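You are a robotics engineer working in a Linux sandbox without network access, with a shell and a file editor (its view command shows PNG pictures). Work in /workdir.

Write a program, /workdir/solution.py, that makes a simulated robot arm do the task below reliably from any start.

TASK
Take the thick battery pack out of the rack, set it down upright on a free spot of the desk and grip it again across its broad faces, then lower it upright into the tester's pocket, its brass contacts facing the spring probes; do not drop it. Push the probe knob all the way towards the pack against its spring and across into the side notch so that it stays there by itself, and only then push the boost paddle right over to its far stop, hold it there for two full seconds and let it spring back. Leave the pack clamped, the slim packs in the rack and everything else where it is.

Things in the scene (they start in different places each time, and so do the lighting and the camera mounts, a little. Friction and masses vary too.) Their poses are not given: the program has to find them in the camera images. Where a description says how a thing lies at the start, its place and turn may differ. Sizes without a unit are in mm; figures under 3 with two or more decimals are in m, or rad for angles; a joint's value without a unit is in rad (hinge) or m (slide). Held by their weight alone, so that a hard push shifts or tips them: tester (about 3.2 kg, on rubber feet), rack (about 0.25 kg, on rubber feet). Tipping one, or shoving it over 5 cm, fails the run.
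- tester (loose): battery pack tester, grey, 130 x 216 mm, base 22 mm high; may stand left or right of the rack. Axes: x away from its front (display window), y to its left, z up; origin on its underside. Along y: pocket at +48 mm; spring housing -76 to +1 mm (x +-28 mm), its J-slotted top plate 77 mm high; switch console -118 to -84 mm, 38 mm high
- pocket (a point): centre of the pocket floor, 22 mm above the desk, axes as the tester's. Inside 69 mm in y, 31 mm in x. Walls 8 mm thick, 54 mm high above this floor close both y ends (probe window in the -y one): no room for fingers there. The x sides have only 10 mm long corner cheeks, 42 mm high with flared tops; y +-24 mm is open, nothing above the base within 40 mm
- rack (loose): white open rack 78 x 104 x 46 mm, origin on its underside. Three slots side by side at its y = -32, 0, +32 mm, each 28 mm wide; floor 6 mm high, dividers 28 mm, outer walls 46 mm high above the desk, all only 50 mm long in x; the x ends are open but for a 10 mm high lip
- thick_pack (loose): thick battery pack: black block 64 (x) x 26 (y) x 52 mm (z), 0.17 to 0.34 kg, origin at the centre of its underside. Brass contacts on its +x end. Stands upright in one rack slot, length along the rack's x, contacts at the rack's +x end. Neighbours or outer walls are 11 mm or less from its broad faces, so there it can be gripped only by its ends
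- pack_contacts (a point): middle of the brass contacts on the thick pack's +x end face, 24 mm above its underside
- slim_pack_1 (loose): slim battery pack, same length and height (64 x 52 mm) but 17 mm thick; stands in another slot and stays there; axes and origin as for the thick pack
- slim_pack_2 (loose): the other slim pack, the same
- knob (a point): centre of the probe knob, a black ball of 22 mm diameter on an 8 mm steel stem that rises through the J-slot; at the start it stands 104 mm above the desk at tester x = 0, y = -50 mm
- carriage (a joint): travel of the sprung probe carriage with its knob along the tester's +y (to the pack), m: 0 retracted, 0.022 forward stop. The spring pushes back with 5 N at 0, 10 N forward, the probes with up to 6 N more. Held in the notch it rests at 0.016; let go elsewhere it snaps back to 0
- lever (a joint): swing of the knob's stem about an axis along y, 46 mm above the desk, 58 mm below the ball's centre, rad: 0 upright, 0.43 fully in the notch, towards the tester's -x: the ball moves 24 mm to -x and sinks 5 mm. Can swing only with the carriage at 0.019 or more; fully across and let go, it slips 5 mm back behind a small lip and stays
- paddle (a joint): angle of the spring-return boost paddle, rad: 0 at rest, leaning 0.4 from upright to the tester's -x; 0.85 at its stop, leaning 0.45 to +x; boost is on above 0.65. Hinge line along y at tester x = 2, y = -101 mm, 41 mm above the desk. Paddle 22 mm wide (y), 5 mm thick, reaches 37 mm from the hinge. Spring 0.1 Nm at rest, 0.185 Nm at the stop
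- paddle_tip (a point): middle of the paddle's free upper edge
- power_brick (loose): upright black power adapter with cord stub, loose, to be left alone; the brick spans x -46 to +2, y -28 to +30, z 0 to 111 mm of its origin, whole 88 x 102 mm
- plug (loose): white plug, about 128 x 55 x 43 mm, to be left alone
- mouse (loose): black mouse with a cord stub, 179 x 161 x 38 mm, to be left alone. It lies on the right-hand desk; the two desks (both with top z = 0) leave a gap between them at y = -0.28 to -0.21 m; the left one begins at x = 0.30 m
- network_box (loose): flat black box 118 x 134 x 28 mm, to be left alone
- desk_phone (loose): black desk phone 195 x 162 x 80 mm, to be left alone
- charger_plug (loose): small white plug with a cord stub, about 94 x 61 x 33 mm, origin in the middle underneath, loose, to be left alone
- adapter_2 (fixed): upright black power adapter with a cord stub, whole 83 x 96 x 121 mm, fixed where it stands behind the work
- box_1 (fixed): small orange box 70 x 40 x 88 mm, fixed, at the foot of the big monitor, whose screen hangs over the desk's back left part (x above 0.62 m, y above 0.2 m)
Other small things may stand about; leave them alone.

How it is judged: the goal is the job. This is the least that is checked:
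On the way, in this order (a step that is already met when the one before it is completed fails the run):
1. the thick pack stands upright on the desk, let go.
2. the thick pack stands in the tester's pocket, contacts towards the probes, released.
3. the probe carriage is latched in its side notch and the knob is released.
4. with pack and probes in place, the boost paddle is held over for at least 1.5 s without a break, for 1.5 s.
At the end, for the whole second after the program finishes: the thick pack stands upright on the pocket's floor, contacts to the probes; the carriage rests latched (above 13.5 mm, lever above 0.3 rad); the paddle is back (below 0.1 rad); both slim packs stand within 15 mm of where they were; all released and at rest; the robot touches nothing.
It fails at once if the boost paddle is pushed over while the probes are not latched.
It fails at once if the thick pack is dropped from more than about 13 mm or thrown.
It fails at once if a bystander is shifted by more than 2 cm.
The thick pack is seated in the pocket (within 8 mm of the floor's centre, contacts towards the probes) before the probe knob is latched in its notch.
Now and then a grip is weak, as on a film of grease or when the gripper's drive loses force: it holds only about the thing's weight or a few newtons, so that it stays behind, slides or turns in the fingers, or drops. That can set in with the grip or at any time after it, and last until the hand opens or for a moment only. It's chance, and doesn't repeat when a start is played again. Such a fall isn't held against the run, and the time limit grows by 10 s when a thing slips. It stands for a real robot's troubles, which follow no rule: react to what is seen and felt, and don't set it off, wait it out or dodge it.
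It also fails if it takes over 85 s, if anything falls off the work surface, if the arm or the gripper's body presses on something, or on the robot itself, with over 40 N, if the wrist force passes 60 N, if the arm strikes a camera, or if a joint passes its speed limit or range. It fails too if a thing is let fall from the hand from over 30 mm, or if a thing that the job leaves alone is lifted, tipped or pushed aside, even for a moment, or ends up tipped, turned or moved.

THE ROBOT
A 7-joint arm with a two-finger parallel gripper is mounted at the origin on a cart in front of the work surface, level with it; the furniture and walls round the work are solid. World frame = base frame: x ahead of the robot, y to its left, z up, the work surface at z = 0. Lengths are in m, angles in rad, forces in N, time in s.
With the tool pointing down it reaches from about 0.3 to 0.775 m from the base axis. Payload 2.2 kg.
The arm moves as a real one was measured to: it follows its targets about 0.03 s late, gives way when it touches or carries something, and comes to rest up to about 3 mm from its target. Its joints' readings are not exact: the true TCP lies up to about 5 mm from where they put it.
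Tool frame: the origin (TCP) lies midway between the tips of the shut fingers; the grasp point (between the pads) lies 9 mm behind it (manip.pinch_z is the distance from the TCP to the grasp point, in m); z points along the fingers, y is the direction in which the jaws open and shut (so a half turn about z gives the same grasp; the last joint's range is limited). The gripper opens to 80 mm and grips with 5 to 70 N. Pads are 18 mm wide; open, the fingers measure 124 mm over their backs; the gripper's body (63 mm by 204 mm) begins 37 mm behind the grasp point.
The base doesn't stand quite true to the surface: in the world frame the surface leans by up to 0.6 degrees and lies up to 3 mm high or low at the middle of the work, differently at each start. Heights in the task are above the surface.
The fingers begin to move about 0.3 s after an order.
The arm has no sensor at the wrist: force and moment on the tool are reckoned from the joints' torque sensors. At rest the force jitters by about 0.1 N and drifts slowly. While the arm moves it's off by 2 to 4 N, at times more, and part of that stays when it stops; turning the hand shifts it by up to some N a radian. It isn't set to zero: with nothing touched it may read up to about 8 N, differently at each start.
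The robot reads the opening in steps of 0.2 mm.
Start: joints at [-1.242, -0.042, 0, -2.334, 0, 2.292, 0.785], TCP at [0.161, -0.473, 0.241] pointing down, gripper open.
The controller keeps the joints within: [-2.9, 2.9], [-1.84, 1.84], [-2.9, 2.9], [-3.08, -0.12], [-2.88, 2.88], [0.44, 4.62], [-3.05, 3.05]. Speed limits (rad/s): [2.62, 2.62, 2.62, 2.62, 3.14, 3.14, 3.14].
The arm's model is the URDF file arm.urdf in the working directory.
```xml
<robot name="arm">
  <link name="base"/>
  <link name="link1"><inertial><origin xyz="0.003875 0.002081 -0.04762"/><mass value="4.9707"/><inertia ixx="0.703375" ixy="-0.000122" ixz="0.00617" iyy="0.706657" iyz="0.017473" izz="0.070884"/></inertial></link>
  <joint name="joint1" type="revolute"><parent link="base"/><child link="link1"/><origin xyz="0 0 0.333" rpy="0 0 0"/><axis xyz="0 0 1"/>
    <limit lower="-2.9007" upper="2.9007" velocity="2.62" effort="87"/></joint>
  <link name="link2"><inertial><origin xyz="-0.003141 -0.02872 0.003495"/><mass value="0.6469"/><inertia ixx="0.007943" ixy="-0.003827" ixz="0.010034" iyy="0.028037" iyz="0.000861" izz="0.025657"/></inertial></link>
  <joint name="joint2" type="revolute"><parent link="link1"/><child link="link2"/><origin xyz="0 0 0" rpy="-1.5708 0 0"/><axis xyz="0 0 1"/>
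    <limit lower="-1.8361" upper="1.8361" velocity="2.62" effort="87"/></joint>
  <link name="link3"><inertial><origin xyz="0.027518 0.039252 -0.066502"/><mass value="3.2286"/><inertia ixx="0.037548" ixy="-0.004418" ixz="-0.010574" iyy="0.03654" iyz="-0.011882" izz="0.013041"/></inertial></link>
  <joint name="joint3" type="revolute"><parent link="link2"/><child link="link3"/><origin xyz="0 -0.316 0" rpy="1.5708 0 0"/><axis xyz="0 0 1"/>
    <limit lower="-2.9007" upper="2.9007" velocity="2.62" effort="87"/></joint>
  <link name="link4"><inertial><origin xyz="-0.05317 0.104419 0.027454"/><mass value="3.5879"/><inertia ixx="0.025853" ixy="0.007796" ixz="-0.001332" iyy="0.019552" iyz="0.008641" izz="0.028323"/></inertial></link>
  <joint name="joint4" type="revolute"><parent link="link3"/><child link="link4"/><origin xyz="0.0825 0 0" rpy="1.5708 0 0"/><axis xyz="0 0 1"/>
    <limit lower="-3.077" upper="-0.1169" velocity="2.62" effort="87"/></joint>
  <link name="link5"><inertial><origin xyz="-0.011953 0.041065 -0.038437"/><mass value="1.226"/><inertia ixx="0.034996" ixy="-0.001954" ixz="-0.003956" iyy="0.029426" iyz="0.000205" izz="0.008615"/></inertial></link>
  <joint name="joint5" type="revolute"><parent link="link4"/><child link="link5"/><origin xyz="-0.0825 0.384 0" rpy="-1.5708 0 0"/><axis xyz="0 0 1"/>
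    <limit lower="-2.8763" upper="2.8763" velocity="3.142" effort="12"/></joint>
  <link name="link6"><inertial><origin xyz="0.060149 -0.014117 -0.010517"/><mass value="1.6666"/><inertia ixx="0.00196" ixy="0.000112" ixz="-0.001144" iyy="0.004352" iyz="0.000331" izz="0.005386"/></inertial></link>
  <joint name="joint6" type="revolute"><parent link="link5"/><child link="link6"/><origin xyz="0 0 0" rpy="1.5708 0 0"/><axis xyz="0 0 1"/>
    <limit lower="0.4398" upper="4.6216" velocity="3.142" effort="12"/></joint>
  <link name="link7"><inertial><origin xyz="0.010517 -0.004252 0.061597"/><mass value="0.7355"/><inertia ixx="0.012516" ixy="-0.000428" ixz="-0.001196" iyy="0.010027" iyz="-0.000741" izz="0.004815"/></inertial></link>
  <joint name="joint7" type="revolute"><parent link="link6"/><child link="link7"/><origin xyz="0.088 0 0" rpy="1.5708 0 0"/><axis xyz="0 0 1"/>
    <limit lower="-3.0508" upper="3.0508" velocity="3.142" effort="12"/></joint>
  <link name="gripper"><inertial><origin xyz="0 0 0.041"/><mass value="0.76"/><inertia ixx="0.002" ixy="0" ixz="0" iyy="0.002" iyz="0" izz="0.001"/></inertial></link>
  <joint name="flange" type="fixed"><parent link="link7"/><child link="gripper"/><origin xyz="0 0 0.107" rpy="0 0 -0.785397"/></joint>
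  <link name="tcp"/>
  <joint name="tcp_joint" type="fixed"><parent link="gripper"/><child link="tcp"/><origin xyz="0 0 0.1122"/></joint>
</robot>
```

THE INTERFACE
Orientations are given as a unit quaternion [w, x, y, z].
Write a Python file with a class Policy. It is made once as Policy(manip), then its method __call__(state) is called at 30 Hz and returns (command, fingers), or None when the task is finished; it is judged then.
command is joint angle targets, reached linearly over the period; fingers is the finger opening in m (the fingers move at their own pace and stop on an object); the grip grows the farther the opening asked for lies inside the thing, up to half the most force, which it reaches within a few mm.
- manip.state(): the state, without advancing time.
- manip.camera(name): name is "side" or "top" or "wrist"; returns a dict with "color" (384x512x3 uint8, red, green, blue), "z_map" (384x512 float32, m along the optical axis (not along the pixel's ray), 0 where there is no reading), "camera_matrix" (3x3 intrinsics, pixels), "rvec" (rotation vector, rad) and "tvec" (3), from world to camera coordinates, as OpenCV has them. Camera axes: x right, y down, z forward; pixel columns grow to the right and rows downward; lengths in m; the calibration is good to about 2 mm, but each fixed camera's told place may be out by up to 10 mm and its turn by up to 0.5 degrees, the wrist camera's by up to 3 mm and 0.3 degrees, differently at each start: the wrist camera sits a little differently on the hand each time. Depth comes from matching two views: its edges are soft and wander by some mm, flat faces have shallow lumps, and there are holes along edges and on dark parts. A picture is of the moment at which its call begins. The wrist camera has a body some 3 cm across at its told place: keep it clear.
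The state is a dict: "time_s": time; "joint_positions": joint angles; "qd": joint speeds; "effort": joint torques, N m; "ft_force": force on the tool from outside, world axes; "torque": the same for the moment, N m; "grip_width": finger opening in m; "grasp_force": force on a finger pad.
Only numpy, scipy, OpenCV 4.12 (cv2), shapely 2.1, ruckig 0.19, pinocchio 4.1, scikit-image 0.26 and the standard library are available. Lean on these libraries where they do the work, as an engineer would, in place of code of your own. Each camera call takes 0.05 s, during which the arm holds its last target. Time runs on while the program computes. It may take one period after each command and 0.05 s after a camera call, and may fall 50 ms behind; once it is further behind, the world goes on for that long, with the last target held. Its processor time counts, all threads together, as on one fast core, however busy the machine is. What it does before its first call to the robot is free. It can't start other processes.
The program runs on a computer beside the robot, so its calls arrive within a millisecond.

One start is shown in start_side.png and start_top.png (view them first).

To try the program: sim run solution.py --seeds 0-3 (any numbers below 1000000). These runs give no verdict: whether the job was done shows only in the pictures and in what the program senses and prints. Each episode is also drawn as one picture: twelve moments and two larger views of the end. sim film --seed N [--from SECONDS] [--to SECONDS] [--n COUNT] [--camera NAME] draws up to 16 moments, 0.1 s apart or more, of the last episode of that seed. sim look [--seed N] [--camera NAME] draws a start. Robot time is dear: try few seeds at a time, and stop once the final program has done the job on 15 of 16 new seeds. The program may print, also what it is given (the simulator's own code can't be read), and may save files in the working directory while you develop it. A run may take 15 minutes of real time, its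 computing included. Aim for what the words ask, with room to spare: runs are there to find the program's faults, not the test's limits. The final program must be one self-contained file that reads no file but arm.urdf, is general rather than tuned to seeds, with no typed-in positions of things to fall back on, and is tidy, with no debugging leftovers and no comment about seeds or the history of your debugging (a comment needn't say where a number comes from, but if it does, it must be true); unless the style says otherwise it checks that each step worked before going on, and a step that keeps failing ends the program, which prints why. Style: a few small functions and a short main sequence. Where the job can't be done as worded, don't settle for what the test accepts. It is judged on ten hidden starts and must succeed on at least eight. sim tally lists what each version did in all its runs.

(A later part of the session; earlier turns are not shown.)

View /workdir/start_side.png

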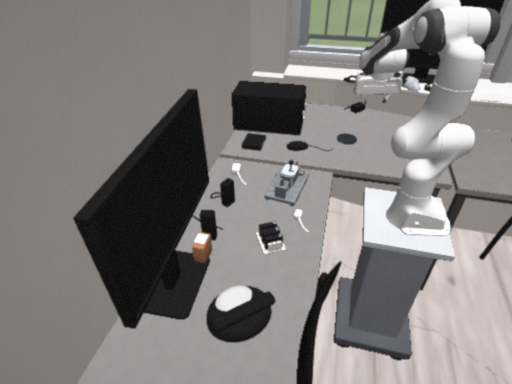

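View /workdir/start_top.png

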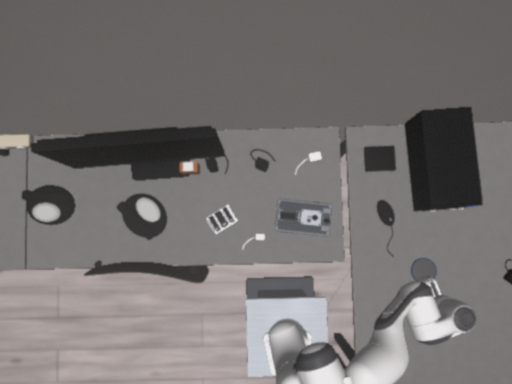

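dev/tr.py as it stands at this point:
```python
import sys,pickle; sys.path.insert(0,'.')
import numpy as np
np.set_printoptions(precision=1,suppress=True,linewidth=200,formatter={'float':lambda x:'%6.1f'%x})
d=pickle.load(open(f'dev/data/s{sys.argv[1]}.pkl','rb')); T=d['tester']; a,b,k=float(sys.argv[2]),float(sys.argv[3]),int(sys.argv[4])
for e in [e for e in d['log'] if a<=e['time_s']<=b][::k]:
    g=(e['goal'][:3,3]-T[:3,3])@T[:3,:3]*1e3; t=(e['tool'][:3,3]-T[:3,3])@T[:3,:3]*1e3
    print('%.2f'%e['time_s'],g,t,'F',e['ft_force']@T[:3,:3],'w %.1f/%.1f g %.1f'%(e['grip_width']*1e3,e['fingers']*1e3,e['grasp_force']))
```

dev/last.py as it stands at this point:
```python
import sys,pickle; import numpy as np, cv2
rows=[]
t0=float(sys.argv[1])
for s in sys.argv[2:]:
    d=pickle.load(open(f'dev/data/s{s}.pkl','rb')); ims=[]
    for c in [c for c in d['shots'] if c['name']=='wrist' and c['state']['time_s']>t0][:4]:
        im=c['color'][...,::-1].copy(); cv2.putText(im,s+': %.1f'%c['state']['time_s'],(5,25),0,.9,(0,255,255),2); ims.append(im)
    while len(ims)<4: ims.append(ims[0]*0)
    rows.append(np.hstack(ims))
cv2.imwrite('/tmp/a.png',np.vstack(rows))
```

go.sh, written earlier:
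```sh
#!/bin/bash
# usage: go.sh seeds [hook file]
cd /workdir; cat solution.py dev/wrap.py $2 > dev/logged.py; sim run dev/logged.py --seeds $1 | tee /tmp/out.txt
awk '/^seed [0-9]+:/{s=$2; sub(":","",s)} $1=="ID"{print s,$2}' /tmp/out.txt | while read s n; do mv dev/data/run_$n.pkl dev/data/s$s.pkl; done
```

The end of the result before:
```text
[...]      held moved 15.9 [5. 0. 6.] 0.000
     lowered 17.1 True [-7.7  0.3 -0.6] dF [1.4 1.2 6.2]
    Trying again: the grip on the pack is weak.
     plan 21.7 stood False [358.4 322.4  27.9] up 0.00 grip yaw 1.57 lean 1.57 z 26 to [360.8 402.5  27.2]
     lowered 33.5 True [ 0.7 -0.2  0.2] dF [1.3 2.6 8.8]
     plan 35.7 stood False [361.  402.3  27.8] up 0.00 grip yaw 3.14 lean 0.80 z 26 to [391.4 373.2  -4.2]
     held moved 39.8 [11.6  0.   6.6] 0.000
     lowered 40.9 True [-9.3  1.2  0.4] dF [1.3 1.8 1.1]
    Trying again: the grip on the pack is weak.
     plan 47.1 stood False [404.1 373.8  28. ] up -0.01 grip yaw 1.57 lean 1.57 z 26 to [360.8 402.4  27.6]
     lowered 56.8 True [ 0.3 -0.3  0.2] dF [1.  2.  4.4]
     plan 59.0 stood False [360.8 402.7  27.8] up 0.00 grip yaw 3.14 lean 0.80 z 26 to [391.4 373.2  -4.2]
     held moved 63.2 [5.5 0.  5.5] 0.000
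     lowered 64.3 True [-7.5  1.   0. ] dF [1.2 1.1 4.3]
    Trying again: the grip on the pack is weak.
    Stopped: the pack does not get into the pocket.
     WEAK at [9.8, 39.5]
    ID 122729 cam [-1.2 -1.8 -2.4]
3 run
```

```bash
cd /workdir; python dev/tr.py 14 18.0 19.5 2; python dev/tr.py 44 14.7 16.1 2; python dev/last.py 11.5 14 44; cp /tmp/a.png /tmp/b.png; sim film --seed 14 --from 17.5 --to 20 --n 8 --camera wrist
```

View /tmp/b.png

```text
18.02 [-196.5 -375.0   17.1] [-196.4 -375.0   22.4] F [   1.5    0.3   -0.2] w 80.0/80.0 g 0.0
18.09 [-196.5 -375.0   14.0] [-196.7 -374.9   17.6] F [   2.4   -0.6   -1.0] w 80.0/80.0 g 0.0
18.16 [-196.5 -375.0   12.8] [-196.8 -375.0   13.5] F [   2.5   -0.6   -1.8] w 80.0/80.0 g 0.0
18.23 [-196.5 -375.0   12.6] [-196.5 -375.0   11.6] F [   2.2   -0.7   -1.6] w 80.0/80.0 g 0.0
18.29 [-196.5 -375.0   12.6] [-195.8 -375.1   11.8] F [   2.1   -0.6   -0.9] w 80.0/56.0 g 0.0
18.36 [-196.5 -375.0   12.6] [-195.3 -375.1   12.4] F [   2.1   -0.4   -1.0] w 80.0/56.0 g 0.0
18.43 [-196.5 -375.0   12.6] [-195.3 -375.1   12.5] F [   2.1   -0.5   -1.2] w 80.0/56.0 g 0.0
18.49 [-196.5 -375.0   12.6] [-195.3 -375.1   12.5] F [   2.2   -0.4   -1.3] w 80.0/56.0 g 0.0
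18.56 [-196.5 -375.0   12.6] [-195.3 -375.1   12.5] F [   2.4   -0.5   -1.2] w 80.0/56.0 g 0.0
18.62 [-196.5 -375.0   12.6] [-195.3 -375.1   12.5] F [   2.4   -0.4   -1.2] w 76.5/56.0 g 0.0
18.69 [-196.5 -375.0   12.6] [-195.3 -375.1   12.5] F [   2.2   -0.6   -1.3] w 70.8/56.0 g 0.0
18.76 [-196.5 -375.0   12.6] [-195.3 -375.1   12.5] F [   2.4   -0.5   -1.1] w 64.2/56.0 g 0.0
18.82 [-196.5 -375.0   12.8] [-195.3 -375.1   12.5] F [   2.5   -0.5   -1.4] w 63.7/56.0 g 35.0
18.89 [-196.5 -375.0   14.0] [-195.3 -375.1   12.5] F [   2.5   -0.6   -1.6] w 63.7/56.0 g 35.0
18.96 [-196.5 -375.0   16.7] [-195.3 -375.1   12.6] F [   2.3   -0.4   -4.2] w 63.7/56.0 g 35.0
19.02 [-196.6 -375.0   20.0] [-195.6 -375.0   13.8] F [   2.1   -0.4   -5.3] w 63.7/56.0 g 35.0
19.09 [-196.6 -375.0   22.8] [-195.7 -375.2   17.1] F [   2.5   -0.2   -4.9] w 63.7/56.0 g 35.0
19.16 [-196.6 -375.0   24.3] [-195.9 -375.3   21.6] F [   2.9   -0.4   -3.4] w 63.7/56.0 g 35.0
19.23 [-196.6 -375.0   24.6] [-196.1 -375.3   24.8] F [   2.7    0.1   -2.8] w 63.7/56.0 g 35.0
19.29 [-196.6 -375.0   24.6] [-196.5 -375.4   25.5] F [   3.5    0.2   -3.3] w 63.7/56.0 g 35.0
19.41 [-196.6 -375.2   24.6] [-197.4 -375.4   24.4] F [   3.0    0.6   -3.3] w 63.7/56.0 g 35.0
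19.48 [-196.7 -375.3   24.6] [-197.6 -375.4   24.2] F [   3.1    0.7   -2.7] w 63.7/56.0 g 35.0
14.72 [ -29.2  381.2   32.2] [ -29.5  381.4   31.8] F [   0.4    0.1    0.6] w 48.0/48.0 g 0.0
14.79 [ -29.2  381.2   32.2] [ -29.4  381.5   30.7] F [   0.2   -0.1    0.7] w 48.0/18.0 g 0.0
14.86 [ -29.2  381.2   32.2] [ -28.5  381.8   31.4] F [   0.4    0.4    1.4] w 48.0/18.0 g 0.0
14.93 [ -29.2  381.2   32.2] [ -27.9  382.0   32.1] F [   1.1    0.4    1.6] w 48.0/18.0 g 0.0
14.99 [ -29.2  381.2   32.2] [ -27.9  382.0   32.2] F [   0.6    0.1    1.5] w 48.0/18.0 g 0.0
15.06 [ -29.2  381.2   32.2] [ -28.0  382.0   32.2] F [   0.7   -0.0    1.8] w 48.0/18.0 g 0.0
15.12 [ -29.2  381.2   32.2] [ -28.0  382.0   32.2] F [   0.8    0.0    1.6] w 46.7/18.0 g 0.0
15.19 [ -29.2  381.2   32.2] [ -28.0  382.0   32.2] F [   0.6    0.2    1.7] w 41.8/18.0 g 0.0
15.26 [ -29.2  381.2   32.2] [ -28.0  382.0   32.2] F [   0.7    0.2    1.7] w 35.7/18.0 g 0.0
15.32 [ -29.2  381.2   32.2] [ -28.0  382.0   32.3] F [   0.7    0.1    1.8] w 29.0/18.0 g 0.0
15.39 [ -29.2  381.2   32.4] [ -28.0  382.0   32.3] F [   0.7    0.0    1.8] w 25.8/18.0 g 35.0
15.46 [ -29.2  381.2   33.6] [ -28.0  382.0   32.3] F [   1.0    0.3    1.3] w 25.8/18.0 g 35.0
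15.53 [ -29.2  381.2   36.3] [ -28.1  382.0   32.3] F [   0.9    0.3   -1.6] w 25.8/18.0 g 35.0
15.59 [ -29.2  381.2   39.6] [ -28.3  381.7   33.2] F [   0.9    0.1   -2.7] w 25.8/18.0 g 35.0
15.66 [ -29.2  381.1   42.4] [ -28.6  381.5   36.2] F [   2.0   -0.5   -1.9] w 25.8/18.0 g 35.0
15.72 [ -29.2  381.1   43.9] [ -28.6  381.5   40.7] F [   1.4   -0.0   -0.6] w 25.8/18.0 g 35.0
15.79 [ -29.2  381.1   44.2] [ -28.6  381.5   44.5] F [   1.0   -0.1    0.0] w 25.8/18.0 g 35.0
15.86 [ -29.2  381.1   44.2] [ -28.8  381.4   45.6] F [   0.8   -0.8    0.2] w 25.8/18.0 g 35.0
15.97 [ -28.8  381.2   44.2] [ -30.4  380.9   44.0] F [  -0.5   -1.3   -0.8] w 25.8/18.0 g 35.0
16.04 [ -28.6  381.2   44.2] [ -30.2  380.9   43.4] F [  -0.8   -1.1   -1.3] w 25.8/18.0 g 35.0
picture: /workdir/pics/part_0_14.png
```

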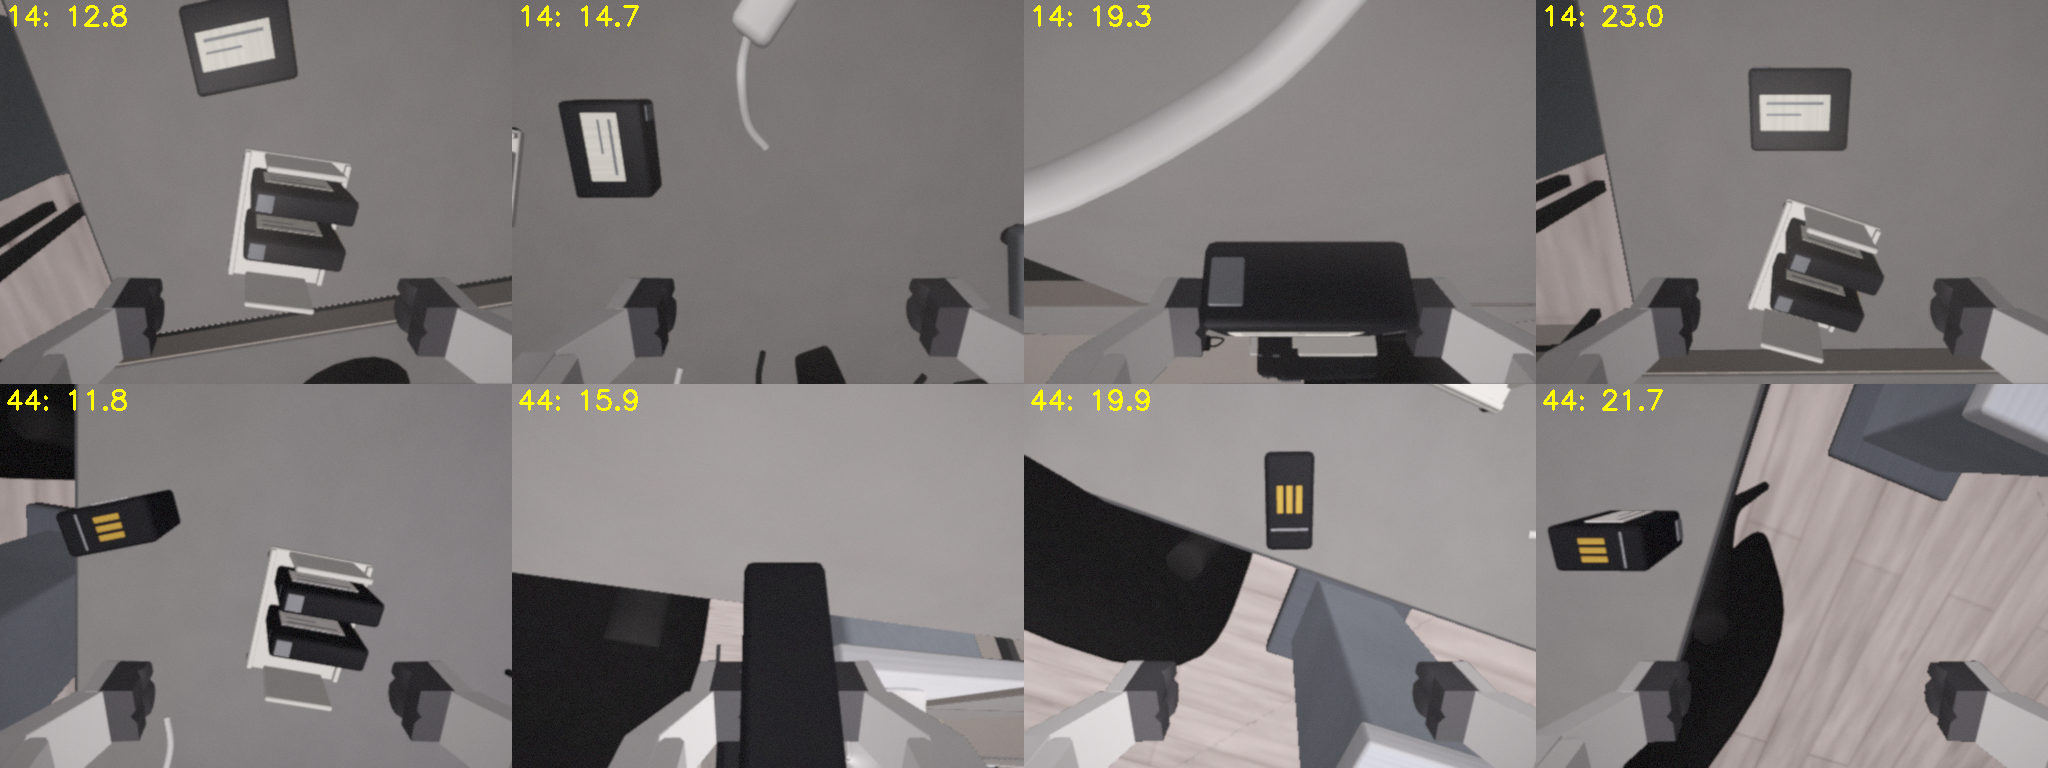

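```bash
cd /workdir && cat -n solution.py
```

```bash
cd /workdir && cat dev/t7.py dev/go.sh dev/wrap.py dev/hook_drop1.py; ls dev/data; sim tally
```

```text
     1	"""Load the thick battery pack into the tester, latch the probes and hold the boost paddle.
     2	
     3	The top camera gives a height map for rough places, free spots and clearances; the wrist camera gives
     4	exact poses and checks every step. Poses are 4x4 matrices, lengths are in m. Whatever takes robot
     5	time is a generator that yields once per control period.
     6	"""
     7	from collections import deque
     8	from itertools import pairwise, product
     9	
    10	import cv2
    11	import numpy as np
    12	import pinocchio as pin
    13	import ruckig
    14	from scipy import ndimage, optimize
    15	from scipy.spatial.transform import Rotation
    16	
    17	DT = 1 / 30
    18	QUARTER = np.pi / 2
    19	UP = np.array([0.0, 0.0, 1.0])
    20	DOWN = np.diag([1.0, -1.0, -1.0, 1.0])
    21	
    22	# Shapes, each in its own frame. Blocks are (x0, x1, y0, y1, top).
    23	PACK = np.array([0.064, 0.026, 0.052])
    24	CUBE_TURNS = [np.pad(m, (0, 1)) + np.diag([0, 0, 0, 1]) for m in Rotation.create_group("O").as_matrix().round()]
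    25	TESTER_BLOCKS = [(-0.065, 0.065, -0.122, 0.094, 0.022), (-0.046, 0.046, -0.118, -0.084, 0.038),
    26	                 (-0.028, 0.028, -0.076, 0.001, 0.077), (-0.011, 0.011, -0.061, -0.039, 0.110),
    27	                 (-0.022, 0.022, 0.0055, 0.0135, 0.076), (-0.022, 0.022, 0.0825, 0.0905, 0.076)]
    28	RACK_BLOCKS = [(-0.039, 0.039, -0.052, 0.052, 0.010), (-0.025, 0.025, -0.052, 0.052, 0.040),
    29	               (-0.032, 0.032, -0.042, 0.042, 0.050)]
    30	TESTER_MIDDLE = (0, -0.014, 0)
    31	PLATE_CENTRE, PLATE_HALF = np.array([0, -0.0375, 0.077]), np.array([0.028, 0.0385])
    32	POCKET, POCKET_DEPTH = np.array([0, 0.048, 0.022]), 0.054
    33	KNOB_Y, KNOB_RADIUS, LEVER_Z, LEVER_LENGTH, LEVER_SWING = -0.050, 0.011, 0.046, 0.058, 0.43
    34	CARRIAGE_STOP, CARRIAGE_LATCHED = 0.022, 0.016
    35	HINGE, PADDLE_LENGTH, PADDLE_HALF = np.array([0.002, -0.101, 0.041]), 0.037, 0.0025
    36	PADDLE_REST, PADDLE_STOP = -0.40, 0.45
    37	PUSH_HEIGHT, HOLD_TIME = 0.067, 2.3
    38	
    39	# The hand in the tool frame. Boxes are (centre, half size): body, wrist camera, wrist.
    40	HAND_BOXES = [((0, 0, -0.080), (0.0315, 0.102, 0.034)), ((0.066, -0.009, -0.094), (0.018, 0.022, 0.018)),
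    41	              ((0, 0, -0.180), (0.050, 0.050, 0.070))]
    42	PAD_FRONT, PAD_HEEL = 0.009, -0.0188  # x of the pads' side towards the camera, z of their upper end
    43	FINGERTIP, FINGER_GIVE = 0.011, 0.001  # a fingertip's thickness, and how far it yields to the knob's spring
    44	OPEN = 0.080
    45	
    46	
    47	class Failure(Exception):
    48	    """The job cannot go on."""
    49	
    50	
    51	class Setback(Exception):
    52	    """A step did not work, but the hand may open and try again."""
    53	
    54	
    55	# ---------------------------------------------------------------- geometry
    56	
    57	def at(x=0.0, y=0.0, z=0.0, yaw=0.0):
    58	    pose = np.eye(4)
    59	    pose[:3, :3], pose[:3, 3] = pin.rpy.rpyToMatrix(0.0, 0.0, float(yaw)), (x, y, z)
    60	    return pose
    61	
    62	
    63	def turn(rotvec):
    64	    pose = np.eye(4)
    65	    pose[:3, :3] = pin.exp3(np.asarray(rotvec, float))
    66	    return pose
    67	
    68	
    69	def tilt_to(axis):
    70	    """The shortest rotation, as a vector, that takes the vertical to the unit vector axis."""
    71	    side = np.array([-axis[1], axis[0], 0.0])
    72	    return side / np.sinc(np.arccos(np.clip(axis[2], -1, 1)) / np.pi)
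    73	
    74	
    75	def inside(pose, points):
    76	    """World points in the frame pose."""
    77	    return (points - pose[:3, 3]) @ pose[:3, :3]
    78	
    79	
    80	def raised(pose, z):
    81	    return at(z=z - pose[2, 3]) @ pose
    82	
    83	
    84	def heading(pose):
    85	    return np.arctan2(pose[1, 0], pose[0, 0])
    86	
    87	
    88	def wrist_angle(pose):
    89	    """About where the last joint stands when the tool has this pose."""
    90	    yaw = heading(turn(-tilt_to(-pose[:3, 2])) @ pose)
    91	    return (np.arctan2(pose[1, 3], pose[0, 3]) + np.pi / 4 - yaw + np.pi) % (2 * np.pi) - np.pi
    92	
    93	
    94	def reachable(pose):
    95	    return abs(wrist_angle(pose)) < 2.95
    96	
    97	
    98	def coordinates(pose):
    99	    """Tool pose as (x, y, z, yaw, tilt x, tilt y), with the yaw in the last joint's range."""
   100	    yaw = np.arctan2(pose[1, 3], pose[0, 3]) + np.pi / 4 - wrist_angle(pose)
   101	    return np.r_[pose[:3, 3], yaw, tilt_to(-pose[:3, 2])[:2]]
   102	
   103	
   104	def tool_pose(c):
   105	    return at(*c[:3]) @ turn([c[4], c[5], 0]) @ at(yaw=c[3]) @ DOWN
   106	
   107	
   108	def box_distance(points, centre, half):
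   109	    excess = np.abs(points - centre) - half
   110	    return np.linalg.norm(np.maximum(excess, 0), axis=-1) + np.minimum(excess.max(-1), 0)
   111	
   112	
   113	def pack_distance(pack, points):
   114	    return box_distance(inside(pack, points), (0, 0, PACK[2] / 2), PACK / 2)
   115	
   116	
   117	def bounding_rectangle(frame, points):
   118	    """Frame (x along the longer side) and size of the least rectangle round points, in frame's plane."""
   119	    centre, size, angle = cv2.minAreaRect(inside(frame, points)[:, :2].astype(np.float32))
   120	    return frame @ at(*centre, 0, np.radians(angle) + QUARTER * (size[0] < size[1])), np.sort(size)[::-1]
   121	
   122	
   123	def desk_plane(points):
   124	    """Coefficients (a, b, c) of the desk top z = a x + b y + c."""
   125	    points = points[np.abs(points[:, 2]) < 0.025]
   126	    rows = np.c_[points[:, :2], np.ones(len(points))]
   127	    plane = np.array([0, 0, np.percentile(points[:, 2], 35)])
   128	    for tolerance in (0.010, 0.006, 0.004):
   129	        near = np.abs(points[:, 2] - rows @ plane) < tolerance
   130	        plane = np.linalg.lstsq(rows[near], points[near, 2], rcond=None)[0]
   131	    return plane
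   132	
   133	
   134	# ---------------------------------------------------------------- cameras
   135	
   136	class View:
   137	    """One camera picture with a world point for every pixel; holes take the nearest reading."""
   138	
   139	    def __init__(self, shot, shift=np.zeros(3)):
   140	        self.intrinsics, self.color = np.asarray(shot["camera_matrix"]), shot["color"]
   141	        self.grey = cv2.cvtColor(self.color, cv2.COLOR_RGB2GRAY).astype(np.float32)
   142	        self.valid = shot["z_map"] > 0
   143	        self.pose = turn(-np.ravel(shot["rvec"])) @ at(*-np.ravel(shot["tvec"]))
   144	        self.pose[:3, 3] += shift
   145	        nearest = ndimage.distance_transform_edt(~self.valid, return_distances=False, return_indices=True)
   146	        v, u = np.indices(self.valid.shape)
   147	        rays = np.dstack([u, v, np.ones_like(u)]) @ (self.pose[:3, :3] @ np.linalg.inv(self.intrinsics)).T
   148	        self.points = rays * shot["z_map"][tuple(nearest)][..., None] + self.pose[:3, 3]
   149	
   150	    def level(self):
   151	        """Fit the desk top; adds its normal, the heights above it and a mask of what is black."""
   152	        self.plane = desk_plane(self.points[::4, ::4].reshape(-1, 3))
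   153	        self.up = np.r_[-self.plane[:2], 1] / np.linalg.norm(np.r_[self.plane[:2], 1])
   154	        self.height = self.points[..., 2] - self.points[..., :2] @ self.plane[:2] - self.plane[2]
   155	        self.black = self.grey < 0.8 * np.median(self.grey[np.abs(self.height) < 0.004])
   156	        return self
   157	
   158	    def height_of(self, pose):
   159	        return pose[2, 3] - self.plane @ [*pose[:2, 3], 1]
   160	
   161	    def on_desk(self, x, y, yaw):
   162	        return at(x, y, self.plane @ [x, y, 1]) @ turn(tilt_to(self.up)) @ at(yaw=yaw)
   163	
   164	    def surfaces(self):
   165	        """Points on things that stand on the desk, without the smear along their edges."""
   166	        crisp = self.valid & (ndimage.morphological_gradient(self.height, 5) < 0.006)
   167	        return self.points[::3, ::3][(crisp & (self.height > 0.006) & (self.height < 0.16))[::3, ::3]]
   168	
   169	    def sample(self, frame, points):
   170	        """Grey levels at an (n, m, 3) grid of points given in frame."""
   171	        image = inside(np.linalg.inv(frame) @ self.pose, points) @ self.intrinsics.T
   172	        pixels = (image[..., :2] / image[..., 2:]).astype(np.float32)
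   173	        return cv2.remap(self.grey, pixels, None, cv2.INTER_LINEAR)
   174	
   175	
   176	def camera_error(view, tool, opening):
   177	    """How far the wrist camera sees the open finger pads from where they are, in the tool frame."""
   178	    points = inside(tool, view.points[view.valid])
   179	    points, error = points[points[:, 2] < 0], np.zeros(3)
   180	    for _ in range(4):
   181	        x, y, z = (points - error).T
   182	        depth = np.abs(y) - opening / 2
   183	        heel = (np.abs(depth - 0.004) < 0.002) & (np.abs(x) < 0.005) & (np.abs(z - PAD_HEEL) < 0.005)
   184	        face = (np.abs(depth) < 0.004) & (np.abs(x) < 0.005) & (np.abs(z + 0.010) < 0.0045)
   185	        front = (np.abs(depth - 0.0055) < 0.0025) & (x > 0.004) & (np.abs(z + 0.012) < 0.0035)
   186	        error += [np.median(x[front]) - PAD_FRONT,
   187	                  (np.median(y[face & (y > 0)]) + np.median(y[face & (y < 0)])) / 2,
   188	                  np.median(z[heel]) - PAD_HEEL]
   189	    if not np.linalg.norm(error) < 0.008:
   190	        raise Failure("the wrist camera does not see the finger pads where they should be")
   191	    return error
   192	
   193	
   194	class DeskMap:
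   195	    """Heights on a grid over the part of the desk that the arm can reach, from the top camera."""
   196	    CELL, SHAPE = 0.004, (140, 225)
   197	
   198	    def __init__(self, views):
   199	        self.corner = np.array([0.26, -0.30])
   200	        points = np.vstack([view.points[view.valid] for view in views])
   201	        grey = np.hstack([view.grey[view.valid] for view in views])
   202	        cells = np.floor((points[:, :2] - self.corner) / self.CELL).astype(int)
   203	        keep = np.all((cells >= 0) & (cells < self.SHAPE), axis=1)
   204	        points, index = points[keep], np.ravel_multi_index(cells[keep].T, self.SHAPE)
   205	        plane = desk_plane(points)
   206	        self.height = self.average(index, points[:, 2] - points[:, :2] @ plane[:2] - plane[2])
   207	        grey = self.average(index, grey[keep])
   208	        contrast = np.abs(grey / np.median(grey[np.abs(self.height) < 0.004]) - 1)
   209	        self.taken = (np.abs(cv2.GaussianBlur(self.height, (0, 0), 1)) > 0.010) | (contrast > 0.25)
   210	
   211	    def average(self, index, values):
   212	        count, total = (np.bincount(index, w, np.prod(self.SHAPE)).reshape(self.SHAPE) for w in (None, values))
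   213	        nearest = ndimage.distance_transform_edt(count == 0, return_distances=False, return_indices=True)
   214	        return (total / np.maximum(count, 1))[tuple(nearest)].astype(np.float32)
   215	
   216	    @property
   217	    def places(self):
   218	        return self.corner + (np.dstack(np.indices(self.SHAPE)) + 0.5) * self.CELL
   219	
   220	    def find(self, name, blocks, yaws):
   221	        """Rough pose of a thing, by matching its blocks and a rim of bare desk to the heights."""
   222	        rim = 0.016
   223	        size = int((np.hypot(*np.abs(blocks)[:, [1, 2]].max(0)) + rim) / self.CELL)
   224	        grid = np.dstack([*np.mgrid[-size:size + 1, -size:size + 1] * self.CELL, np.zeros((2 * size + 1,) * 2)])
   225	        heights, best = np.pad(np.clip(self.height, 0, 0.13), size), (np.inf,)
   226	        for yaw in yaws:
   227	            x, y, _ = np.moveaxis(inside(at(yaw=yaw), grid), 2, 0)
   228	            model, mask = np.zeros((2, *x.shape), np.float32)
   229	            for x0, x1, y0, y1, top in blocks:
   230	                outside = np.maximum.reduce([x0 - x, x - x1, y0 - y, y - y1])
   231	                model[outside < 0], mask[outside < rim] = top, 1
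   232	            misfit = cv2.matchTemplate(heights, cv2.GaussianBlur(model, (0, 0), 1), cv2.TM_SQDIFF, mask=mask)
   233	            cell = np.unravel_index(misfit.argmin(), misfit.shape)
   234	            best = min(best, (misfit[cell] / mask.sum(), cell, yaw))
   235	        if best[0] > 0.014 ** 2:
   236	            raise Failure(f"the top camera does not show the {name}")
   237	        return at(*self.places[best[1]], 0, best[2])
   238	
   239	    def obstacles(self):
   240	        """The tops of everything on the desk, and points down the sides of what is tall."""
   241	        tops = np.dstack([self.places, np.minimum(self.height, 0.4)])[self.height > 0.012]
   242	        rims = np.dstack([self.places, self.height])[ndimage.morphological_gradient(self.height, 3) > 0.03]
   243	        sides = [rims[rims[:, 2] > z] * [1, 1, 0] + [0, 0, z] for z in np.arange(0.05, 0.4, 0.04)]
   244	        return np.vstack([tops, *sides])
   245	
   246	    def free_spot(self, start, end, radius):
   247	        """A spot, bare out to radius if can be, with room for the hand to turn and little detour from start to end."""
   248	        bare = ndimage.distance_transform_edt(np.pad(~self.taken, 1))[1:-1, 1:-1] * self.CELL
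   249	        roomy = ndimage.distance_transform_edt(self.height < 0.062) * self.CELL
   250	        places = self.places
   251	        reach = np.linalg.norm(places, axis=2)
   252	        way = np.linalg.norm(places - start, axis=2) + 1.3 * np.linalg.norm(places - end, axis=2)
   253	        cost = way + 20 * np.maximum(radius - bare, 0) + 20 * np.maximum(0.130 - roomy, 0)
   254	        cost[(bare < 0.055) | (roomy < 0.115) | (reach < 0.38) | (reach > 0.70)] = np.inf
   255	        if not np.isfinite(cost.min()):
   256	            raise Failure("there is no free spot on the desk")
   257	        return places[np.unravel_index(cost.argmin(), cost.shape)]
   258	
   259	
   260	def find_tester(view, rough):
   261	    """Exact pose of the tester, from the outline of the bright top plate of its spring housing."""
   262	    local = inside(rough, view.points)
   263	    level = (np.abs(view.height - PLATE_CENTRE[2]) < 0.003) & (np.abs(local[..., :2] - PLATE_CENTRE[:2]) < 0.07).all(2)
   264	    if level.sum() < 2000:
   265	        raise Failure("the wrist camera does not show the tester's top plate")
   266	    white = np.percentile(view.grey[level], 70)
   267	    labels, _ = ndimage.label(level & (view.grey > 0.85 * white))
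   268	    plate = labels == 1 + np.bincount(labels.ravel())[1:].argmax()
   269	    centre, _, angle = cv2.minAreaRect(local[plate][:, :2].astype(np.float32))
   270	    pose = rough @ at(*centre, np.median(local[plate][:, 2]), np.radians((angle + 45) % 90 - 45))
   271	    pose = at(*pose[:3, 3]) @ turn(tilt_to(view.up)) @ at(yaw=heading(pose))
   272	    for _ in range(3):
   273	        pose = pose @ plate_correction(view, pose, white)
   274	    return pose @ at(*-PLATE_CENTRE)
< truncated lines 275-717 >
...p, place)
   718	            pack = self.robot.tool @ np.linalg.inv(grip)
   719	            if np.linalg.norm((pack - self.seat)[:2, 3]) < 0.015:
   720	                view = yield from self.look_at_tester()
   721	                if has_stood and is_seated(view, self.seat):
   722	                    return view
   723	                placed = None
   724	            if placed is not None and is_upright(placed):
   725	                pack, view = yield from self.locate_pack(placed, np.pi, 0.105)
   726	            else:
   727	                pack, view = yield from self.locate_pack(pack, heading(self.robot.goal) - heading(pack), 0.14, placed)
   728	        raise Failure("the pack does not get into the pocket")
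   729	
   730	    def locate_pack(self, expected, yaw, height, laid=None):
   731	        """Look where the pack is expected, then all round; at a fallen one from the side, to tell top from bottom."""
   732	        place = at(*expected[:2, 3], height, heading(expected) + yaw)
   733	        around = [raised(place, 0.2) @ at(x, y) for x, y in ((0.03, 0), (-0.09, 0), (0.03, 0.1), (0.03, -0.1))]
   734	        poses = views_over(place)
   735	        for _ in range(7):
   736	            view = yield from self.look_from(*poses)
   737	            guesses = pack_poses(view, place[:2, 3])
   738	            if (pack := pick_pose(view, guesses, laid)) is not None:
   739	                return pack, view
   740	            if fallen := list(filter(is_fallen, guesses)):
   741	                middle = (fallen[0] @ at(z=PACK[2] / 2))[:3, 3]
   742	                x, y, _ = max((pack[:3, 2] for pack in fallen), key=lambda top: top @ (middle - view.pose[:3, 3]))
   743	                poses = views_over(at(*middle[:2], 0.135, np.arctan2(y, x)) @ at(0.11, yaw=QUARTER), (0, 2))
   744	            elif around:
   745	                poses = views_over(around.pop(0))
   746	            else:
   747	                break
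   748	        raise Failure("the thick pack is not to be seen, upright or on its side")
   749	
   750	    def plan(self, pack, view, has_stood):
   751	        """The next grip and place: the pocket if it is time for that, else upright on the desk, else on it as it lies."""
   752	        seen = view.surfaces()
   753	        seen = seen[inside(self.robot.tool, seen)[:, 2] > 0.005]
   754	        mapped = self.obstacles[(self.obstacles[:, 2] > 0.085) | (pack_distance(pack, self.obstacles) > 0.055)]
   755	        obstacles = np.vstack([seen, mapped])
   756	        obstacles = obstacles[pack_distance(pack, obstacles) > 0.005]
   757	        if has_stood and is_upright(pack):
   758	            for grip in with_room(grips_from_above(pack, [np.pi]), obstacles, pack, self.seat):
   759	                if self.robot.can_reach(pack @ grip, self.seat @ grip):
   760	                    return grip, self.seat
   761	        ways = [] if is_upright(pack) else [(righting_grips(pack), np.eye(4))]
   762	        for grips, foot in ways + [(grips_from_above(pack), footing(pack)[0])]:
   763	            for grip in with_room(grips, obstacles, pack):
   764	                if (place := self.desk_place(view, pack, grip, foot)) is not None:
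   765	                    return grip, place
   766	        raise Failure("there is no room to grip the pack")
   767	
   768	    def desk_place(self, view, start, grip, foot=np.eye(4)):
   769	        """A pose on a free spot, resting on foot, that suits this grip and the next with little turning; or None."""
   770	        if not self.robot.can_reach(start @ grip):
   771	            return None
   772	        spot = self.map.free_spot(start[:2, 3], self.seat[:2, 3], 0.075 if is_upright(foot) else 0.11)
   773	        faces = at(yaw=np.pi) @ DOWN
   774	        places = [view.on_desk(*spot, yaw) @ np.linalg.inv(foot) for yaw in np.radians(np.arange(0, 360, 15))]
   775	
   776	        def turning(place):
   777	            then = [place @ faces, self.seat @ faces] if is_upright(place) else []
   778	            angles = [wrist_angle(tool) for tool in (start @ grip, place @ grip, *then)]
   779	            return np.abs(np.diff(angles)).sum() + 10 * (np.abs(angles[1:3]).max() > 2.7)
   780	
   781	        def can_be_righted(place):
   782	            return any(clearance(self.obstacles, tool) > 0.015 and abs(wrist_angle(tool)) < 2.4
   783	                       and self.robot.can_reach(tool) for tool in place @ np.array(righting_grips(place)))
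   784	
   785	        for place in sorted(places, key=turning):
   786	            if (clearance(self.obstacles, place @ grip) > 0.008 and self.robot.can_reach(start @ grip, place @ grip)
   787	                    and (is_upright(place) or can_be_righted(place))):
   788	                return place
   789	        return None
   790	
   791	    def transfer(self, pack, view, grip, place):
   792	        """Move the pack to place, or to the desk if that is blocked, and let go. Returns where; None if it slipped."""
   793	        try:
   794	            held = yield from self.pick(pack, grip)
   795	            if not (yield from self.put(held, place)):
   796	                print("The pack met something on the way down and goes back on the desk.")
   797	                place = self.desk_place(view, place, grip)
   798	                if place is None or not (yield from self.put(held, place)):
   799	                    raise Failure("the pack cannot be set down")
   800	        except Setback as setback:
   801	            print(f"Trying again: {setback}.")
   802	            place = None
   803	        yield from self.robot.open(opening_for(grip_width(grip.T)))
   804	        return place
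   805	
   806	    def pick(self, pack, grip):
   807	        """Grip the pack, lift it a little and see that it came along. Returns its pose in the tool frame."""
   808	        robot, tool, planned = self.robot, pack @ grip, np.linalg.inv(grip)
   809	        robot.fingers = opening_for(grip_width(planned))
   810	        yield from self.travel(at(z=0.045) @ tool)
   811	        yield from robot.open(robot.fingers)
   812	        if (yield from robot.move(tool, speed=0.08, until=robot.resisted(-UP, 8))):
   813	            raise Setback("the fingers met something on the way down to the pack")
   814	        yield from robot.grip(grip_width(planned))
   815	        yield from robot.move(at(z=0.012) @ tool, speed=0.05)
   816	        held = self.check_held(planned)
   817	        if (robot.tool @ held)[2, 3] < pack[2, 3] + 0.006 or not robot.grips_firmly:
   818	            yield from self.lower(held, pack)
   819	            raise Setback("the grip on the pack is weak")
   820	        return held
   821	
   822	    def check_held(self, held):
   823	        if not self.robot.holds(grip_width(held)):
   824	            raise Setback("the pack has slipped out of the fingers")
   825	        return find_held_pack(self.robot.look(), self.robot.tool, held)
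   826	
   827	    def put(self, held, place):
   828	        """Carry the held pack over place, correct for any slip and lower it; False if it was blocked."""
   829	        robot = self.robot
   830	        above = place @ at(z=POCKET_DEPTH + 0.012) if np.allclose(place, self.seat) else at(z=0.025) @ place
   831	        # A failing grip brakes the arm, so that the pack falls straight if it does fall.
   832	        if (yield from self.travel(above @ np.linalg.inv(held), 0.055, held, lambda: not robot.grips_firmly)):
   833	            yield from robot.wait(0.15)
   834	            held = self.check_held(held)
   835	            yield from self.travel(above @ np.linalg.inv(held), 0, held, lambda: not robot.holds(grip_width(held)))
   836	        held = self.check_held(held)
   837	        yield from robot.move(above @ np.linalg.inv(held))
   838	        yield from robot.wait(0.2)
   839	        return (yield from self.lower(held, place))
   840	
   841	    def lower(self, held, place):
   842	        """Lower the held pack until it is felt to stand; False if that is well above place."""
   843	        robot, tool = self.robot, place @ np.linalg.inv(held)
   844	        blocked, standing = robot.resisted(-UP, 7), robot.resisted(-UP, 4.5)
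   845	
   846	        def lost():
   847	            return not robot.holds(grip_width(held))
   848	
   849	        nearly = at(z=min(0.006, robot.goal[2, 3] - tool[2, 3])) @ tool
   850	        if not (yield from robot.move(nearly, speed=0.06, until=lambda: blocked() or lost())):
   851	            yield from robot.move(at(z=-0.010) @ tool, speed=0.018, until=lambda: standing() or lost(), free=False)
   852	        if robot.tool[2, 3] > tool[2, 3] + 0.006:
   853	            held = self.check_held(held)
   854	        return (robot.tool @ held)[2, 3] < place[2, 3] + 0.006
   855	
   856	    # ---- the knob
   857	
   858	    def knob_pose(self, travel, swing):
   859	        """The tool pose that holds the ball, with the jaws along the carriage's travel."""
   860	        height = LEVER_Z + LEVER_LENGTH * np.cos(swing) - self.robot.manip.pinch_z
   861	        return self.tester @ at(-LEVER_LENGTH * np.sin(swing), KNOB_Y + travel, height) @ DOWN
   862	
   863	    def latch(self, view):
   864	        """Work the knob until it is seen to rest in the notch by itself."""
   865	        robot, opening = self.robot, 2 * KNOB_RADIUS + 0.018
   866	        for press in (20, 23, 26, 26):
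   867	            travel, swing = find_knob(view, self.tester)
   868	            robot.fingers = opening
   869	            yield from self.travel(at(z=0.035) @ self.knob_pose(travel, swing))
   870	            yield from robot.open(opening)
   871	            yield from robot.move(self.knob_pose(travel, swing), speed=0.08)
   872	            yield from robot.wait(0.2)
   873	            try:
   874	                yield from self.work_knob(travel, swing, press)
   875	            except Setback as setback:
   876	                print(f"Trying again: {setback}.")
   877	            yield from robot.open(opening)
   878	            view = yield from self.look_at_tester()
   879	            if is_latched(view, self.tester):
   880	                return view
   881	        raise Failure("the knob does not stay in its notch")
   882	
   883	    def work_knob(self, travel, swing, press):
   884	        """Push the ball to the carriage's stop and swing it over, pressing down so that the tester does not slide."""
   885	        robot, width, floor = self.robot, 2 * KNOB_RADIUS - 0.001, self.knob_pose(0, LEVER_SWING)[2, 3] - 0.007
   886	
   887	        def lost():
   888	            return not (robot.holds(width) and robot.grips_firmly) or robot.tool[2, 3] < floor
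   889	
   890	        def ease_to(pose):
   891	            yield from robot.move(raised(pose, robot.tool[2, 3]), speed=0.03, free=False)
   892	
   893	        too_hard, stuck = robot.resisted(self.tester[:3, 1], 24), robot.resisted(-self.tester[:3, 0], 12)
   894	        yield from robot.grip(width)
   895	        yield from robot.press_down(press, lost)
   896	        stop = self.knob_pose(CARRIAGE_STOP + FINGER_GIVE, swing)
   897	        if not (yield from robot.push_to_stop(self.tester[:3, 1], stop, too_hard, lost)):
   898	            yield from ease_to(self.knob_pose(travel, swing))
   899	            raise Setback("the knob did not get to its forward stop")
   900	        strain = robot.goal @ np.linalg.inv(stop)
   901	        arc = [strain @ self.knob_pose(CARRIAGE_STOP, angle) for angle in np.linspace(swing, LEVER_SWING + 0.05, 3)[1:]]
   902	        yield from robot.move(*arc, speed=0.03, until=lambda: stuck() or lost(), free=False)
   903	        yield from robot.wait(0.2, free=False)
   904	        yield from ease_to(self.knob_pose(CARRIAGE_LATCHED, LEVER_SWING + 0.03))
   905	
   906	    # ---- the paddle
   907	
   908	    def boost(self, view):
   909	        """Hold the paddle over, and see afterwards that it is back and the probes are still latched."""
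   910	        if not is_seated(view, self.seat):
   911	            raise Failure("the pack is no longer seated")
   912	        for _ in range(3):
   913	            held = yield from self.work_paddle(*self.paddle_stroke())
   914	            view = yield from self.look_at_tester(-0.06, QUARTER)
   915	            if not is_latched(view, self.tester):
   916	                raise Failure("the knob has left its notch")
   917	            if find_paddle(view, self.tester) > PADDLE_REST + 0.15:
   918	                raise Failure("the paddle has not sprung back")
   919	            if held:
   920	                return
   921	            print("Trying again: the paddle was not held at its stop.")
   922	        raise Failure("the paddle cannot be held at its stop")
   923	
   924	    def paddle_stroke(self):
   925	        """Tool poses, pushing with the back of the shut fingers, before the paddle and at its stop."""
   926	        start = HINGE[0] + PADDLE_LENGTH * np.sin(PADDLE_REST) - PADDLE_HALF - 0.010
   927	        stop = HINGE[0] + (PUSH_HEIGHT - HINGE[2]) * np.tan(PADDLE_STOP) - PADDLE_HALF / np.cos(PADDLE_STOP)
   928	        strokes = [[self.tester @ at(x - FINGERTIP, HINGE[1], PUSH_HEIGHT) @ turn([0, lean, 0]) @ at(yaw=QUARTER) @ DOWN
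   929	                    for x in (start, stop)] for lean in (0, -0.25, 0.25)]
   930	        others = self.obstacles[box_distance(inside(self.tester, self.obstacles), TESTER_MIDDLE, (0.07, 0.115, 0.2)) > 0]
   931	        return max(strokes, key=lambda stroke: min(0.025, *(clearance(others, pose, 0) for pose in stroke)))
   932	
   933	    def work_paddle(self, start, stop):
   934	        """Push the paddle to its stop, hold it and follow it back; True if it was felt there all the time."""
   935	        robot, forward = self.robot, self.tester[:3, 0]
   936	        robot.fingers = 0
   937	        yield from self.travel(at(z=0.05) @ start)
   938	        yield from robot.open(0)
   939	        yield from robot.move(start, speed=0.1)
   940	        yield from robot.wait(0.2)
   941	        loaded = robot.resisted(forward, 3)
   942	        held = yield from robot.push_to_stop(forward, stop, robot.resisted(forward, 12))
   943	        until = robot.state["time_s"] + HOLD_TIME
   944	        while held and robot.state["time_s"] < until:
   945	            yield from robot.step(free=False)
   946	            held = loaded() and (robot.tool - stop)[:3, 3] @ forward > -0.003
   947	        yield from robot.move(start, speed=0.06, free=False)
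   948	        return held
   949	
   950	
   951	class Policy:
   952	    def __init__(self, manip):
   953	        self.steps, self.started = Job(Robot(manip)).run(), False
   954	
   955	    def __call__(self, state):
   956	        try:
   957	            return self.steps.send(state if self.started else None)
   958	        except StopIteration:
   959	            return None
   960	        finally:
   961	            self.started = True
```

```text
import sys,pickle,time; sys.path.insert(0,'.')
from solution import *
np.set_printoptions(precision=2,suppress=True,linewidth=160)
class M:
    pinch_z=.0088
    def state(s): return d['log'][0]
def view(c):
    e=min(d['log'],key=lambda e:abs(e['time_s']-c['state']['time_s'])); T=e['tool']; return View(c,-T[:3,:3]@d['err']),T,e
for s in (4,6,7,8,9,10,11,26):
  d=pickle.load(open(f'dev/data/s{s}.pkl','rb')); W=[c for c in d['shots'] if c['name']=='wrist' and c['state']['grasp_force']>5]
  for c in W:
    v,T,e=view(c); yaw=QUARTER if e['grip_width']>.05 else np.pi
    h=np.linalg.inv(at(z=.026,yaw=yaw)@DOWN@turn([0,-.3*(s==26 and yaw<2),0])); t=time.process_time(); o=find_held_pack(v,T,h); print(s,round(e['time_s'],1),(o-h)[:3,3]*1e3,round(o[0,2],3),round(time.process_time()-t,3))
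for s in (5,12,13):
  d=pickle.load(open(f'dev/data/s{s}.pkl','rb')); W=[c for c in d['shots'] if c['name']=='wrist']
  r=Robot(M()); j=Job(r); j.map=DeskMap([View(c) for c in d['shots'] if c['name']=='top'][:2]); j.obstacles=j.map.obstacles(); j.tester=W[-1]['tester']
  for c in W[-4:]:
    v,T,e=view(c); r.state=e; r.goal=e['goal']; r.joints=np.array(e['joint_positions']); v.level(); G=pack_poses(v,T[:2,3]); P=[p for p in G if shows_label(v,p)]
    print(s,round(e['time_s'],1),len(G),len(P),[z*1e3 for f,z in black_faces(v,T[:2,3])])
    for p in P:
      t=time.process_time()
      try: g,pl=j.plan(p,v,True); print('   ',p[:3,3],p[:3,2],'tool z',(p@g)[:3,2],(pl@g)[:3,2],pl[:3,3],pl[:3,2],time.process_time()-t)
      except Failure as f: print(f,time.process_time()-t)
#!/bin/bash
# usage: go.sh seeds [hook file]
cd /workdir; cat solution.py dev/wrap.py $2 > dev/logged.py; sim run dev/logged.py --seeds $1 | tee /tmp/out.txt
awk '/^seed [0-9]+:/{s=$2; sub(":","",s)} $1=="ID"{print s,$2}' /tmp/out.txt | while read s n; do mv dev/data/run_$n.pkl dev/data/s$s.pkl; done

# ---- development wrapper
import pickle, traceback
class _Manip:
    def __init__(s,m): s.m=m; s.pinch_z=m.pinch_z; s.shots=[]
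    def state(s): return s.m.state()
    def camera(s,n):
        st=s.m.state(); c=s.m.camera(n); s.shots.append(dict(c,name=n,state=st,tester=getattr(s,'job',None) and getattr(s.job,'tester',None))); return c
_P=Policy
_J=Job.__init__
def _init(self,robot,*a):
    _J(self,robot,*a); robot.manip.job=self
Job.__init__=_init
class Policy(_P):
    def __init__(s,m):
        global _cur; _cur=s; s.m=_Manip(m); s.log=[]; super().__init__(s.m)
    def __call__(s,st):
        try: out=super().__call__(st)
        except Exception: print(traceback.format_exc()); out=None
        r=s.m.job.robot
        if out is not None and 'HOOK' in globals(): out=HOOK(s,st,out)
        s.log.append(dict(st,goal=r.goal,tool=r.forward(st['joint_positions']),fingers=r.fingers,trim=r.trim.copy()))
        if out is None or st["time_s"]>84.5 and st["time_s"]>(94.5 if any(a["grasp_force"]>30>=b["grasp_force"] and b["fingers"]<b["grip_width"]-.003 for a,b in zip(s.log[-1:] and s.log,s.log[1:])) and "HOOK" not in globals() else 84.5):
            s.m.camera('top')
            weak=[round(b['time_s'],1) for a,b in zip(s.log,s.log[1:]) if a['grasp_force']>30>=b['grasp_force'] and b['fingers']<b['grip_width']-.003]
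            if weak: print(' WEAK at',weak)
            n='%06d'%(abs([c for c in s.m.shots if c['name']=='top'][0]['tvec'][0])*1e6)
            pickle.dump(dict(shots=s.m.shots,log=s.log,err=r.camera_error,tester=getattr(s.m.job,'tester',None)),open(f'dev/data/run_{n}.pkl','wb')); print('ID',n,'cam',np.round(r.camera_error*1e3,1))
            return None
        return out

np.set_printoptions(precision=1,suppress=True,linewidth=200)
def _t(j): return '%.1f'%j.robot.state['time_s']
_plan=Job.plan
def plan(self,pack,view,st):
    g,p=_plan(self,pack,view,st)
    print(' plan',_t(self),'stood',st,pack[:3,3]*1e3,'up %.2f'%pack[2,2],'grip yaw %.2f lean %.2f z %.0f'%(heading(g),np.arccos(-g[2,2]),g[2,3]*1e3),'to',p[:3,3]*1e3); return g,p
Job.plan=plan
_ch=Job.check_held
def ch(self,h):
    o=_ch(self,h); d=(o-h)[:3,3]*1e3
    if np.abs(d).max()>1.8 or abs((o-h)[0,2])>.01: print(' held moved',_t(self),d,'%.3f'%(o-h)[0,2])
    return o
Job.check_held=ch
_lo=Job.lower
def lo(self,h,p):
    n=len(_cur.log); r=yield from _lo(self,h,p); F=np.array([e['ft_force'] for e in _cur.log[n:]])
    print(' lowered',_t(self),r,(np.linalg.inv(p)@self.robot.tool@h)[:3,3]*1e3,'dF',np.abs(F-F[0]).max(0)); return r
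Job.lower=lo
_lt=Job.look_at_tester
def lt(self,*a):
    b=self.tester; v=yield from _lt(self,*a); k=find_knob(v,self.tester)
    print(' tester',_t(self),'moved',(np.linalg.inv(b)@self.tester)[:3,3]*1e3,'%.1f deg'%np.degrees(heading(np.linalg.inv(b)@self.tester)),'knob %.1f %.2f'%(k[0]*1e3,k[1])); return v
Job.look_at_tester=lt
_ps=Robot.push_to_stop
def ps(self,d,stop,*a):
    f=self.force; r=yield from _ps(self,d,stop,*a); print(' stop',r,'%.1f mm %.1f N'%((self.tool-stop)[:3,3]@d*1e3,(f-self.force)@d)); return r
Robot.push_to_stop=ps
# open the fingers briefly during a carry, to exercise the recovery
def HOOK(s,st,out):
    if not hasattr(s,'k'):
        s.k=0; s.t0=None; s.was=False; s.done=False
        r=np.random.default_rng(int(abs(s.m.shots[1]['tvec'][0])*1e6)); s.which=1; s.delay=r.uniform(1.2,2.3)
    firm=st['grasp_force']>25
    if firm and not s.was:
        s.k+=1
        if s.k==s.which: s.t0=st['time_s']+s.delay; s.w=st['grip_width']; print(' HOOK drop in carry',s.which,'at %.1f'%(s.t0+.3))
    s.was=firm
    if s.t0 and s.t0<st['time_s']<s.t0+.2: return out[0],s.w+.001
    return out
p0.pkl
s0.pkl
s1.pkl
s10.pkl
s11.pkl
s12.pkl
s13.pkl
s14.pkl
s16.pkl
s17.pkl
s19.pkl
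s21.pkl
s22.pkl
s26.pkl
s27.pkl
s28.pkl
s3.pkl
s35.pkl
s4.pkl
s40.pkl
s41.pkl
s42.pkl
s43.pkl
s44.pkl
s5.pkl
s6.pkl
s7.pkl
s8.pkl
s9.pkl
top_06669.pkl
top_06712.pkl
top_07113.pkl
top_07667.pkl
top_08408.pkl
top_08435.pkl
top_08803.pkl
top_09059.pkl
top_09188.pkl
top_09496.pkl
top_09608.pkl
top_09690.pkl
top_09937.pkl
top_09957.pkl
top_10048.pkl
top_10150.pkl
top_10310.pkl
top_10347.pkl
top_10372.pkl
top_10397.pkl
top_10474.pkl
top_11201.pkl
top_11339.pkl
top_11366.pkl
top_11432.pkl
top_11524.pkl
top_11530.pkl
top_11686.pkl
top_11709.pkl
top_11728.pkl
top_11811.pkl
top_11867.pkl
top_11897.pkl
top_12006.pkl
top_12308.pkl
top_12331.pkl
top_12350.pkl
top_12779.pkl
top_12844.pkl
v_1039.pkl
v_1168.pkl
v_1170.pkl
v_1235.pkl
version 1, dev/probe0.py: 1 runs, on seeds 0; peak wrist force 0 N, highest fall 0 mm, largest shift of a thing to be left alone 0 mm
version 2, dev/probe1.py: 16 runs, on seeds 0-15; peak wrist force 0 N, highest fall 0 mm, largest shift of a thing to be left alone 0 mm
version 3, dev/probe2.py: 4 runs, on seeds 0-3; peak wrist force 3 N, highest fall 0 mm, largest shift of a thing to be left alone 0 mm
version 4, dev/probe1.py: 40 runs, on seeds 0-39; peak wrist force 0 N, highest fall 0 mm, largest shift of a thing to be left alone 0 mm
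version 5, dev/logged.py: 2 runs, on seeds 0,3; peak wrist force 17 N, highest fall 0 mm, largest shift of a thing to be left alone 0 mm
version 6, dev/logged.py: 4 runs, on seeds 1,3,11,26; peak wrist force 34 N, highest fall 0 mm, largest shift of a thing to be left alone 0 mm
version 7, dev/logged.py: 8 runs, on seeds 4-11; peak wrist force 35 N, highest fall 0 mm, largest shift of a thing to be left alone 0 mm
version 8, dev/logged.py: 4 runs, on seeds 4-5,12-13; peak wrist force 32 N, highest fall 600 mm, largest shift of a thing to be left alone 770 mm
version 9, dev/logged.py: 4 runs, on seeds 5,12-14; peak wrist force 36 N, highest fall 660 mm, largest shift of a thing to be left alone 804 mm
version 10, dev/logged.py: 8 runs, on seeds 16-17,19,21-22,27-28,35; peak wrist force 36 N, highest fall 0 mm, largest shift of a thing to be left alone 0 mm
version 11, dev/logged.py: 3 runs, on seeds 40-42; peak wrist force 35 N, highest fall 0 mm, largest shift of a thing to be left alone 0 mm
version 12, dev/logged.py: 3 runs, on seeds 14,43-44; peak wrist force 27 N, highest fall 62 mm, largest shift of a thing to be left alone 0 mm
The program as it stands hasn't run.
```

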